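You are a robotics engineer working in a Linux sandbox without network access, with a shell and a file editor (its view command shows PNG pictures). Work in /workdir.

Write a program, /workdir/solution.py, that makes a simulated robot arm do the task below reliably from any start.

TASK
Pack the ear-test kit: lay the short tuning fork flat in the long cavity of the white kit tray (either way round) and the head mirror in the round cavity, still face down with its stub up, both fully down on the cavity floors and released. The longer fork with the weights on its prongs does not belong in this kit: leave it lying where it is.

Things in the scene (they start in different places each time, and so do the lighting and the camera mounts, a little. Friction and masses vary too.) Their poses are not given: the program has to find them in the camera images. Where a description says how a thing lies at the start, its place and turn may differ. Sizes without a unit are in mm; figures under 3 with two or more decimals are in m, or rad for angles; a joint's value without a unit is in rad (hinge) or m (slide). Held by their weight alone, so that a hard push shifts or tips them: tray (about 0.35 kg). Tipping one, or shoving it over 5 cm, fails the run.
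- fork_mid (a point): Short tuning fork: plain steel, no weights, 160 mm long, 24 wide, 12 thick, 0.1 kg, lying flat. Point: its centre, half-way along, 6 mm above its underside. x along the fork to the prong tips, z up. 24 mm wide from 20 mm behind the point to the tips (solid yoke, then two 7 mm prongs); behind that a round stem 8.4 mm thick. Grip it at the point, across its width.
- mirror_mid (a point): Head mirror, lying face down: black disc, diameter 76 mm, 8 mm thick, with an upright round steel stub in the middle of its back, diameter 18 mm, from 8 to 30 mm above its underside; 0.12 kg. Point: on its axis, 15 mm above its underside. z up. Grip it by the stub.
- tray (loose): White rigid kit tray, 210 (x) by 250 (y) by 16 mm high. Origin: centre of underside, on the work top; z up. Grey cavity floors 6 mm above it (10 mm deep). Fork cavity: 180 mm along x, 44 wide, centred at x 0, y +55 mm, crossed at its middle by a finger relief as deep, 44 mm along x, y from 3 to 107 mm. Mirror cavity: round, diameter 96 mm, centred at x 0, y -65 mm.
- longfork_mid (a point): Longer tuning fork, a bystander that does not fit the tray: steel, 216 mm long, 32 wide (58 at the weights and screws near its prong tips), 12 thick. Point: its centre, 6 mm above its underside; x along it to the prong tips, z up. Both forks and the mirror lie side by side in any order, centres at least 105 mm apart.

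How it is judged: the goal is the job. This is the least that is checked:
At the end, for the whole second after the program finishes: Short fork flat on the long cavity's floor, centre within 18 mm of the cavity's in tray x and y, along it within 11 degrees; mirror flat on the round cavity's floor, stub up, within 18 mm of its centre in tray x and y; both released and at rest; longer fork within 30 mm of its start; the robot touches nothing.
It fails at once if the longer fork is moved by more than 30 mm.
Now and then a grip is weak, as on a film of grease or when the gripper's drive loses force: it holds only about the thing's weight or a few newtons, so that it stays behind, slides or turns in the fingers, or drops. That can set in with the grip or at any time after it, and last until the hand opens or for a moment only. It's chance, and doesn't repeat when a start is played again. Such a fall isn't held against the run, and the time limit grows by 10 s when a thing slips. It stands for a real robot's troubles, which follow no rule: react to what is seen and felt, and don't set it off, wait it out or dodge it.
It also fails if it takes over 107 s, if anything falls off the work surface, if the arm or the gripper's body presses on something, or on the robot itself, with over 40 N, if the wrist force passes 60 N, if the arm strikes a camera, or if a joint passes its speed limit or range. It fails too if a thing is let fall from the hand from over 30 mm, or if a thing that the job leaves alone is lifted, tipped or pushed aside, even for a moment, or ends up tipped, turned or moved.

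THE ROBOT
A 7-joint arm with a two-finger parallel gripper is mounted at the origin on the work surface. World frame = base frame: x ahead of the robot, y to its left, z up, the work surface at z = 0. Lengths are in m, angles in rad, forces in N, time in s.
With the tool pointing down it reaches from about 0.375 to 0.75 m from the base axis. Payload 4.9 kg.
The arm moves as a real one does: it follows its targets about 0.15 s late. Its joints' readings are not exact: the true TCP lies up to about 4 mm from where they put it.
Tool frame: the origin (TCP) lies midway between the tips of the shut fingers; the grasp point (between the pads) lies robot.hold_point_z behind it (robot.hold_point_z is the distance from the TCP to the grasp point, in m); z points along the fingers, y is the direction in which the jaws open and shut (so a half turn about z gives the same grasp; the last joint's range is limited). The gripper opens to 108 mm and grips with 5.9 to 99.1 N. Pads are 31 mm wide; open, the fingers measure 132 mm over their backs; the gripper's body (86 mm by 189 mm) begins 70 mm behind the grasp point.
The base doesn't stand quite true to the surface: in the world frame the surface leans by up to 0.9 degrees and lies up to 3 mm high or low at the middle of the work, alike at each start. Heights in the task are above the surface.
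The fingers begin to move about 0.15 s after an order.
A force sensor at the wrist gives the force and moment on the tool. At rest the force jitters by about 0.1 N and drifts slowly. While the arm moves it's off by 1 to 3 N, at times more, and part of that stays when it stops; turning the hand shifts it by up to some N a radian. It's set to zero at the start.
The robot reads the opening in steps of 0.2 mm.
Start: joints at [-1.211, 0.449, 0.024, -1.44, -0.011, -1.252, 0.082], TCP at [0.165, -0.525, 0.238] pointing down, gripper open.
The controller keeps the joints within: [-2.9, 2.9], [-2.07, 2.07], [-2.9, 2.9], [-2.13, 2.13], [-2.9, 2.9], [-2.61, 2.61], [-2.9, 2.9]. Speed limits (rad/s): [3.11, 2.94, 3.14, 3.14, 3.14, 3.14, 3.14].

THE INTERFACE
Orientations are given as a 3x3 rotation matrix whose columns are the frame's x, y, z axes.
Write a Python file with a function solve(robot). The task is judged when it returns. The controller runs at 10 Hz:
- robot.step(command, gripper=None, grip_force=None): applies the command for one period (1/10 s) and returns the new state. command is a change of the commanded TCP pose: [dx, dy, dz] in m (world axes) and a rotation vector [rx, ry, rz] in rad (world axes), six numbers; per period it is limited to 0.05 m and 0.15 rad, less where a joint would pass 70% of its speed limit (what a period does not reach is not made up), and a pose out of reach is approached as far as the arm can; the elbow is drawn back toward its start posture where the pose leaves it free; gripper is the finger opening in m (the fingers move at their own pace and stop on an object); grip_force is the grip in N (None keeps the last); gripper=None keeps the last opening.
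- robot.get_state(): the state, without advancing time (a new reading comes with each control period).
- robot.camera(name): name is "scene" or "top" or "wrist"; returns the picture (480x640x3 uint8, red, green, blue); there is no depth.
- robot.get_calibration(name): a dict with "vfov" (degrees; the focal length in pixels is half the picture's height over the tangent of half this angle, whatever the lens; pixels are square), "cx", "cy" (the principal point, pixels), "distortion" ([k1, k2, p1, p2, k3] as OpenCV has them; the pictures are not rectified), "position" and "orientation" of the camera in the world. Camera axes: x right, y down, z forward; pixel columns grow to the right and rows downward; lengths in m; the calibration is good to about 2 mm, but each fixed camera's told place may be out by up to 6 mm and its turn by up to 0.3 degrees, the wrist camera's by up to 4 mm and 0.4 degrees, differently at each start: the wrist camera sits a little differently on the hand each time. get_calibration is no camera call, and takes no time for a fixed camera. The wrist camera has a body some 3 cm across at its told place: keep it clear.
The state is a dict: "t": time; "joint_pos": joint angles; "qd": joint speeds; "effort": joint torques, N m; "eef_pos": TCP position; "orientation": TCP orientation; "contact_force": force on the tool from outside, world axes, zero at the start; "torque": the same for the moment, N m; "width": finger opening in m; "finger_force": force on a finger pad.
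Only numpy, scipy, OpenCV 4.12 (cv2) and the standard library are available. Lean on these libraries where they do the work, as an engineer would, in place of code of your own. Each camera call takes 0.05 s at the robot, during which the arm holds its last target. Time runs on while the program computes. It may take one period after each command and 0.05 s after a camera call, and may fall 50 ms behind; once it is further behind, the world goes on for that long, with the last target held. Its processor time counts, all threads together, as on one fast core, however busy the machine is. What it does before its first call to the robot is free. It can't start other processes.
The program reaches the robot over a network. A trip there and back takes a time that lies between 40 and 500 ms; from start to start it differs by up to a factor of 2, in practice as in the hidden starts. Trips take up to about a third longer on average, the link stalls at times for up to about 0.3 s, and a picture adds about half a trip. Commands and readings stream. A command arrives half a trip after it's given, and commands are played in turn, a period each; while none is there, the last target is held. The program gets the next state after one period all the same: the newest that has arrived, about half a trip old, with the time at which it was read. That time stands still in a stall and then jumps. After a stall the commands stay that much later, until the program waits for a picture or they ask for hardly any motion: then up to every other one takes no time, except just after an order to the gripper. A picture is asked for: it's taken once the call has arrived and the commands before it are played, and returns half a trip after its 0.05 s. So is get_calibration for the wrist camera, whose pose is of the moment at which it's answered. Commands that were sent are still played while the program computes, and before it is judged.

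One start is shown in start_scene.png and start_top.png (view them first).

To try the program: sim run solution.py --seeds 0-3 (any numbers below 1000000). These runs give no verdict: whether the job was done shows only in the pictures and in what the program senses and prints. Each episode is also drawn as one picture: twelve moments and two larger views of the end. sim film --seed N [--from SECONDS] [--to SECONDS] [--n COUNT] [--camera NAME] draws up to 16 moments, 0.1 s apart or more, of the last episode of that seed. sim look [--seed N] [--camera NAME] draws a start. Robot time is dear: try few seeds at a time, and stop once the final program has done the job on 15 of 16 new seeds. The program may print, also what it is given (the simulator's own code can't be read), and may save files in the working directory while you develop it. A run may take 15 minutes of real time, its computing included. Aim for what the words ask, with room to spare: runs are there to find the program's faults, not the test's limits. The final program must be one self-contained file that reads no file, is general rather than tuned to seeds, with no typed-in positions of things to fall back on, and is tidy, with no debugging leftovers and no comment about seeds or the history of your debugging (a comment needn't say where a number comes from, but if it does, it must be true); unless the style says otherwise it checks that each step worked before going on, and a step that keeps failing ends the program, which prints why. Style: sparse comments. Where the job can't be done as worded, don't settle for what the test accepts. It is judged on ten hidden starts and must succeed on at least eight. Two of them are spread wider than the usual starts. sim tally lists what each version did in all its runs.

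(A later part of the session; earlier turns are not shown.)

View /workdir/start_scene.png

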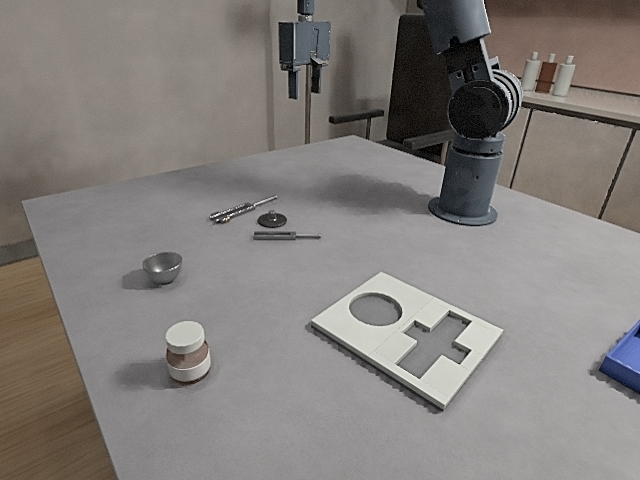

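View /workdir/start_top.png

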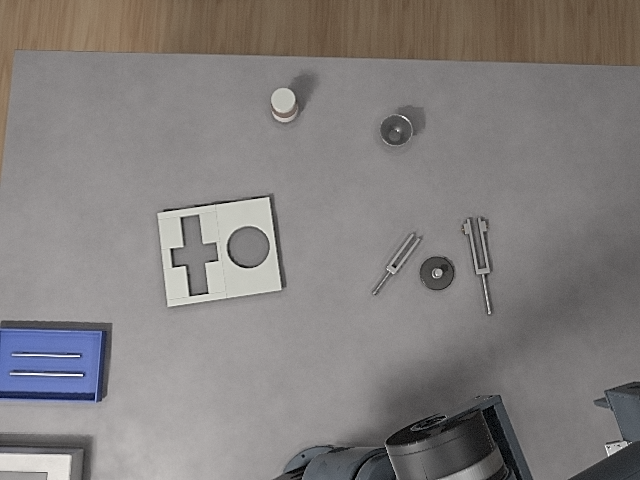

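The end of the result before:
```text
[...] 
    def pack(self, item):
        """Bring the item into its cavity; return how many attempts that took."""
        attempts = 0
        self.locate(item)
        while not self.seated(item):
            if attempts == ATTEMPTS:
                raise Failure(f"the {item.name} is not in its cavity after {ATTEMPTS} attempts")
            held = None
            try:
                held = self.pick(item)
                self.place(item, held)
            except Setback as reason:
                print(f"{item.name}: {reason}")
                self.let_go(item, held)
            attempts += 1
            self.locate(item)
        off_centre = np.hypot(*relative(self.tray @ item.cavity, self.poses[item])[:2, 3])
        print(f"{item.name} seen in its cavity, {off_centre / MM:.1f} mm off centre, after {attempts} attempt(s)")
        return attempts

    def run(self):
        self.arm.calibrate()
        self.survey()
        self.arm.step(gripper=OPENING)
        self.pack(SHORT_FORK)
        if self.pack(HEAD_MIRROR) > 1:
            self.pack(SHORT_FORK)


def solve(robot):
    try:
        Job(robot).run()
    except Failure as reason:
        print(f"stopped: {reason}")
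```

```bash
cd /workdir; sim run solution.py --seeds 100-107
```

```text
seed 100: ran (54.03 s, 3.39 s of it while the program computed)
  peaks (forces smoothed over 0.04 s; joint_speed as a share of its limit): {'wrist_N': 30.8, 'joint_speed': 0.38}
  printed:
    short fork seen in its cavity, 0.2 mm off centre, after 1 attempt(s)
    head mirror seen in its cavity, 1.3 mm off centre, after 1 attempt(s)
seed 101: ran (57.83 s, 3.38 s of it while the program computed)
  peaks (forces smoothed over 0.04 s; joint_speed as a share of its limit): {'wrist_N': 24.86, 'joint_speed': 0.22}
  printed:
    short fork seen in its cavity, 0.9 mm off centre, after 1 attempt(s)
    head mirror seen in its cavity, 1.0 mm off centre, after 1 attempt(s)
seed 102: ran (50.77 s, 3.39 s of it while the program computed)
  peaks (forces smoothed over 0.04 s; joint_speed as a share of its limit): {'wrist_N': 39.88, 'joint_speed': 0.29}
  printed:
    short fork seen in its cavity, 0.4 mm off centre, after 1 attempt(s)
    head mirror seen in its cavity, 1.0 mm off centre, after 1 attempt(s)
seed 103: ran (51.0 s, 3.2 s of it while the program computed)
  peaks (forces smoothed over 0.04 s; joint_speed as a share of its limit): {'wrist_N': 25.83, 'joint_speed': 0.33}
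  printed:
    short fork seen in its cavity, 0.9 mm off centre, after 1 attempt(s)
    head mirror seen in its cavity, 1.4 mm off centre, after 1 attempt(s)
seed 104: ran (60.16 s, 3.38 s of it while the program computed)
  peaks (forces smoothed over 0.04 s; joint_speed as a share of its limit): {'wrist_N': 18.77, 'joint_speed': 0.23}
  printed:
    short fork seen in its cavity, 0.6 mm off centre, after 1 attempt(s)
    head mirror seen in its cavity, 1.2 mm off centre, after 1 attempt(s)
seed 105: ran (47.88 s, 3.42 s of it while the program computed)
  peaks (forces smoothed over 0.04 s; joint_speed as a share of its limit): {'wrist_N': 18.04, 'joint_speed': 0.21}
  printed:
    short fork seen in its cavity, 1.2 mm off centre, after 1 attempt(s)
    head mirror seen in its cavity, 1.7 mm off centre, after 1 attempt(s)
seed 106: ran (51.93 s, 3.41 s of it while the program computed)
  peaks (forces smoothed over 0.04 s; joint_speed as a share of its limit): {'wrist_N': 23.49, 'joint_speed': 0.43}
  printed:
    short fork seen in its cavity, 0.1 mm off centre, after 1 attempt(s)
    head mirror seen in its cavity, 2.3 mm off centre, after 1 attempt(s)
seed 107: ran (58.56 s, 3.4 s of it while the program computed)
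  peaks (forces smoothed over 0.04 s; joint_speed as a share of its limit): {'wrist_N': 34.96, 'joint_speed': 0.25}
  printed:
    short fork seen in its cavity, 1.2 mm off centre, after 1 attempt(s)
    head mirror seen in its cavity, 2.0 mm off centre, after 1 attempt(s)
seed 100 drawn, picture: /workdir/pics/film_25_100.png
seed 101 drawn, picture: /workdir/pics/film_25_101.png
seed 102 drawn, picture: /workdir/pics/film_25_102.png
seed 103 drawn, picture: /workdir/pics/film_25_103.png
seed 104 drawn, picture: /workdir/pics/film_25_104.png
seed 105 drawn, picture: /workdir/pics/film_25_105.png
seed 106 drawn, picture: /workdir/pics/film_25_106.png
seed 107 drawn, picture: /workdir/pics/film_25_107.png
8 run
```

```bash
cd /workdir; cat > ends.py <<'E'
import cv2,numpy as np,sys
I=[]
for f in sys.argv[1:]:
    im=cv2.resize(cv2.imread(f)[675:],None,fx=.8,fy=.8,interpolation=cv2.INTER_AREA); cv2.putText(im,f[5:-4],(10,350),0,.7,(255,255,255),2); I.append(im)
if len(I)%2: I.append(0*I[0])
cv2.imwrite('m.png',np.vstack([np.hstack(I[i:i+2]) for i in range(0,len(I),2)]))
E
python3 ends.py pics/film_25_10*.png; cat solution.py hook.py > dev.py; sim run dev.py --seeds 102 | tee out.txt; f=$(grep -o 'data/r[0-9]*' out.txt | head -1); python3 -c "
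import pickle,numpy as np
np.set_printoptions(precision=2,suppress=True)
L=pickle.load(open('$f.pkl','rb'))['log']
i=int(np.argmax([np.linalg.norm(s['contact_force']) for T,s in L]))
for T,s in L[i-14:i+6]: print(round(s['t'],2),T[:3,3]*1e3,s['eef_pos']*1e3,s['contact_force'],round(s['width']*1e3,1))"
```

View /workdir/m.png

```text
seed 102: ran (53.73 s, 3.49 s of it while the program computed)
  peaks (forces smoothed over 0.04 s; joint_speed as a share of its limit): {'wrist_N': 30.12, 'joint_speed': 0.29}
  printed:
      6.4 fork [ 602.4 -182.7   -5.1] yaw 174.4 tilt [0. 0.] sup 0.91
    data/r861942.pkl
      8.9-9.7 feel z 2.5 lowest -13.1 free [-inf -inf]
      13.9 held [ 6.9  0.4 -6.4] yaw 0.0 tilt [-13.5  -0. ] sup 0.93
      16.1-23.6 feel z 12.3 lowest 5.6 free [20.9 19.6]
      25.9 fork [444.4 155.9  11. ] yaw 174.3 tilt [0. 0.] sup 0.96
      25.9 in cavity [0.2 0.4 0.4] yaw -179.7 tilt [1.1 0.8] True
    short fork seen in its cavity, 0.4 mm off centre, after 1 attempt(s)
      28.8 mirror [ 490.2 -297.     2.3] yaw 0.0 tilt [0. 0.] sup 0.95
      31.1-36.0 feel z 9.0 lowest 2.3 free [-inf -inf]
      39.8 held [0.6 0.3 0.4] yaw 0.0 tilt [-2.4 -0. ] sup 0.94
      41.6-48.9 feel z 21.2 lowest 14.8 free [23.8 36.8]
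      51.1 mirror [433.   35.4  11.9] yaw 0.0 tilt [0. 0.] sup 0.92
      51.1 in cavity [0.6 0.5 2.2] yaw 6.1 tilt [0.9 0.5] True
    head mirror seen in its cavity, 0.8 mm off centre, after 1 attempt(s)
seed 102 drawn, picture: /workdir/pics/film_26_102.png
1 run
8.22 [ 603.61 -183.42   66.86] [ 604.58 -184.1   120.16] [0.25 0.   0.18] 38.1
8.29 [ 603.35 -183.28   53.03] [ 604.54 -184.08  120.15] [0.18 0.22 0.47] 38.1
8.39 [ 603.1  -183.14   39.53] [ 604.57 -184.33  119.3 ] [0.39 0.02 0.51] 38.1
8.47 [ 602.87 -183.     27.01] [ 605.17 -184.45  116.99] [ 0.23 -0.3   0.45] 38.1
8.57 [ 602.66 -182.89   16.13] [ 605.27 -184.28  111.52] [-0.01 -0.16 -0.  ] 38.1
8.67 [ 602.5  -182.8     7.55] [ 604.72 -184.02  102.42] [-0.46  0.45  0.46] 38.1
8.78 [ 602.4  -182.74    1.92] [ 604.23 -183.84   89.22] [-0.   -0.24  0.14] 38.1
8.88 [ 602.36 -182.72   -0.1 ] [ 603.92 -183.7    77.55] [-0.04  0.43  0.18] 38.1
8.96 [ 602.36 -182.72   -0.1 ] [ 603.64 -183.57   66.35] [-0.23 -0.01  0.71] 38.1
9.06 [ 602.36 -182.72   -0.1 ] [ 603.32 -183.4    52.69] [ 0.08 -0.36  0.68] 38.1
9.2 [ 602.36 -182.72   -0.1 ] [ 602.92 -183.19   34.1 ] [-0.69 -0.85 -0.07] 38.1
9.27 [ 602.36 -182.72   -0.1 ] [ 602.75 -183.08   26.14] [-0.39 -0.3  -0.  ] 38.1
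9.36 [ 602.36 -182.72   -0.1 ] [ 602.52 -182.98   16.47] [-0.06 -0.28  0.08] 38.1
9.46 [ 602.36 -182.72   -0.1 ] [ 602.33 -182.88    8.16] [-0.01 -0.09 -0.51] 38.1
9.62 [ 602.36 -182.72   -0.1 ] [ 602.21 -182.87    2.48] [-7.39  3.51 30.53] 38.1
9.74 [ 602.36 -182.72    3.28] [ 602.2  -182.87    2.5 ] [-6.14  3.22 25.57] 38.1
9.84 [ 602.36 -182.72    4.48] [ 602.2  -182.87    2.5 ] [-6.32  3.4  26.02] 38.1
9.87 [ 602.36 -182.72    4.48] [ 602.2  -182.88    2.5 ] [-6.46  3.28 26.07] 38.1
9.97 [ 602.36 -182.72    4.48] [ 602.21 -182.88    2.52] [-6.55  3.38 26.08] 38.1
10.13 [ 602.36 -182.72    4.48] [ 602.21 -182.9     2.51] [-6.71  3.58 26.32] 38.1
```

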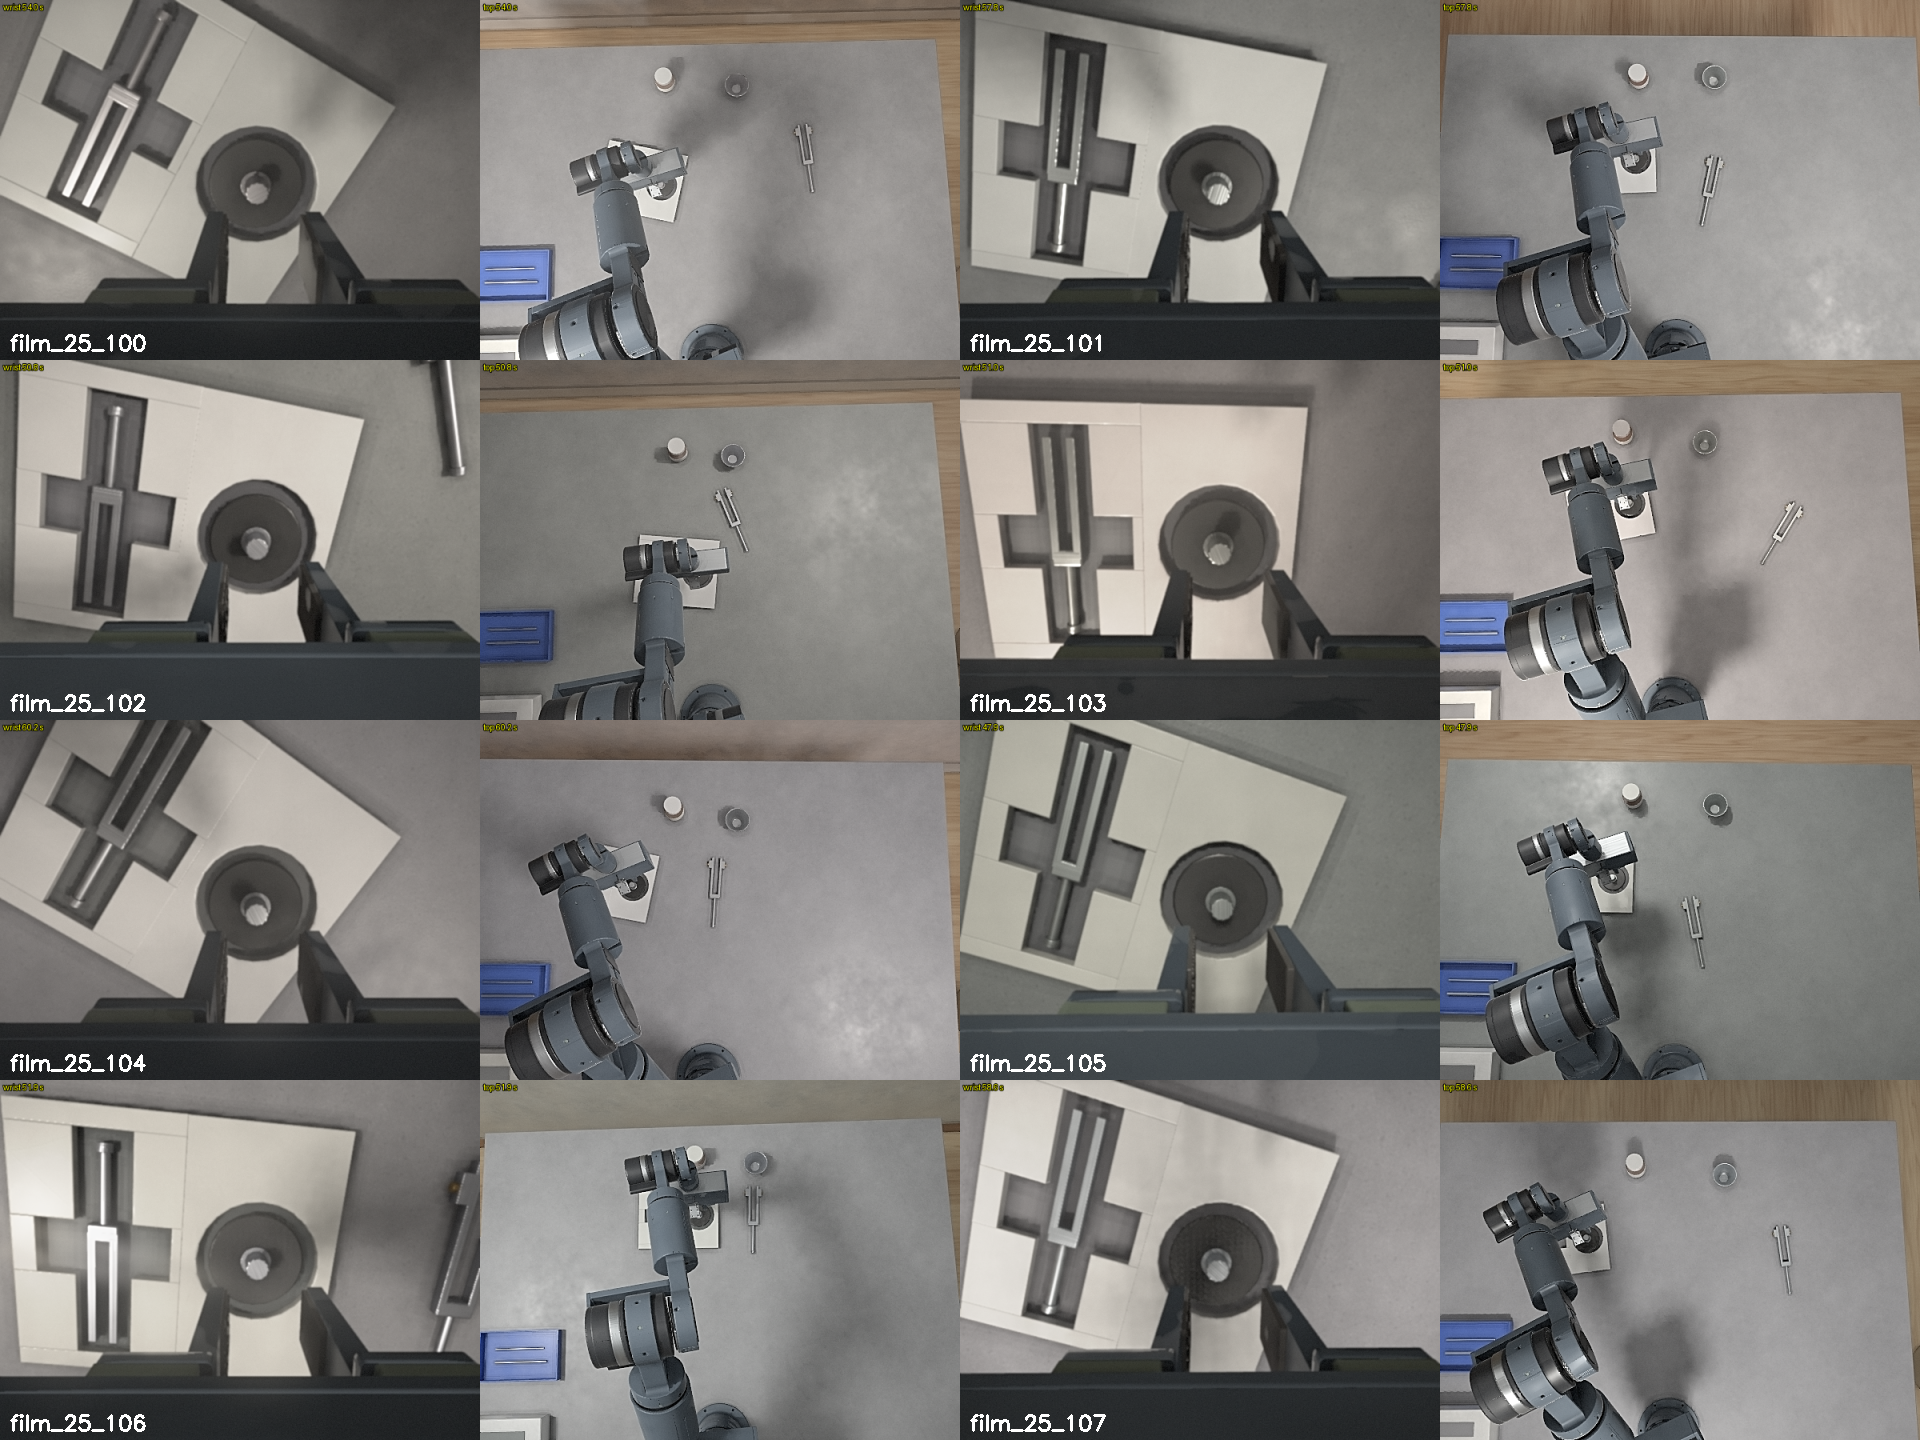

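```bash
cd /workdir; cat > t12.py <<'E'
exec(open('solution.py').read())
import pickle
R=pickle.load(open('data/r861942.pkl','rb'))['views'];out=[]
for k in (2,3):
    r=R[k]; v=View(r['im'],r['lens'],r['pose']); n,pts,g,p,s=r['fits'][0]
    for pp in (None,p,g if k==3 else v.fit(FORK,twist(*p[:2,3],.0025,rz=yaw_of(p)),(.005,.005,0,0,0,.05))):
        im=cv2.cvtColor(np.clip((np.exp(v.grey)-40)*1.5,0,255).astype('u1'),cv2.COLOR_GRAY2BGR)
        im=cv2.resize(im[60:400,295:395],(320,1088),interpolation=cv2.INTER_CUBIC)
        if pp is not None:
            print(v.support(FORK,pp))
            for u in v.project(apply(pp,pts)): cv2.circle(im,tuple(np.round((u-(295,60)+.5)*3.2-.5).astype(int)),1,(0,0,255),-1)
        out.append(im)
cv2.imwrite('m.png',np.hstack(out))
E
python3 t12.py
```

View /workdir/m.png

```text
0.9124658490494848
0.8874347659993613
0.6399581831521147
0.5726913992320394
```

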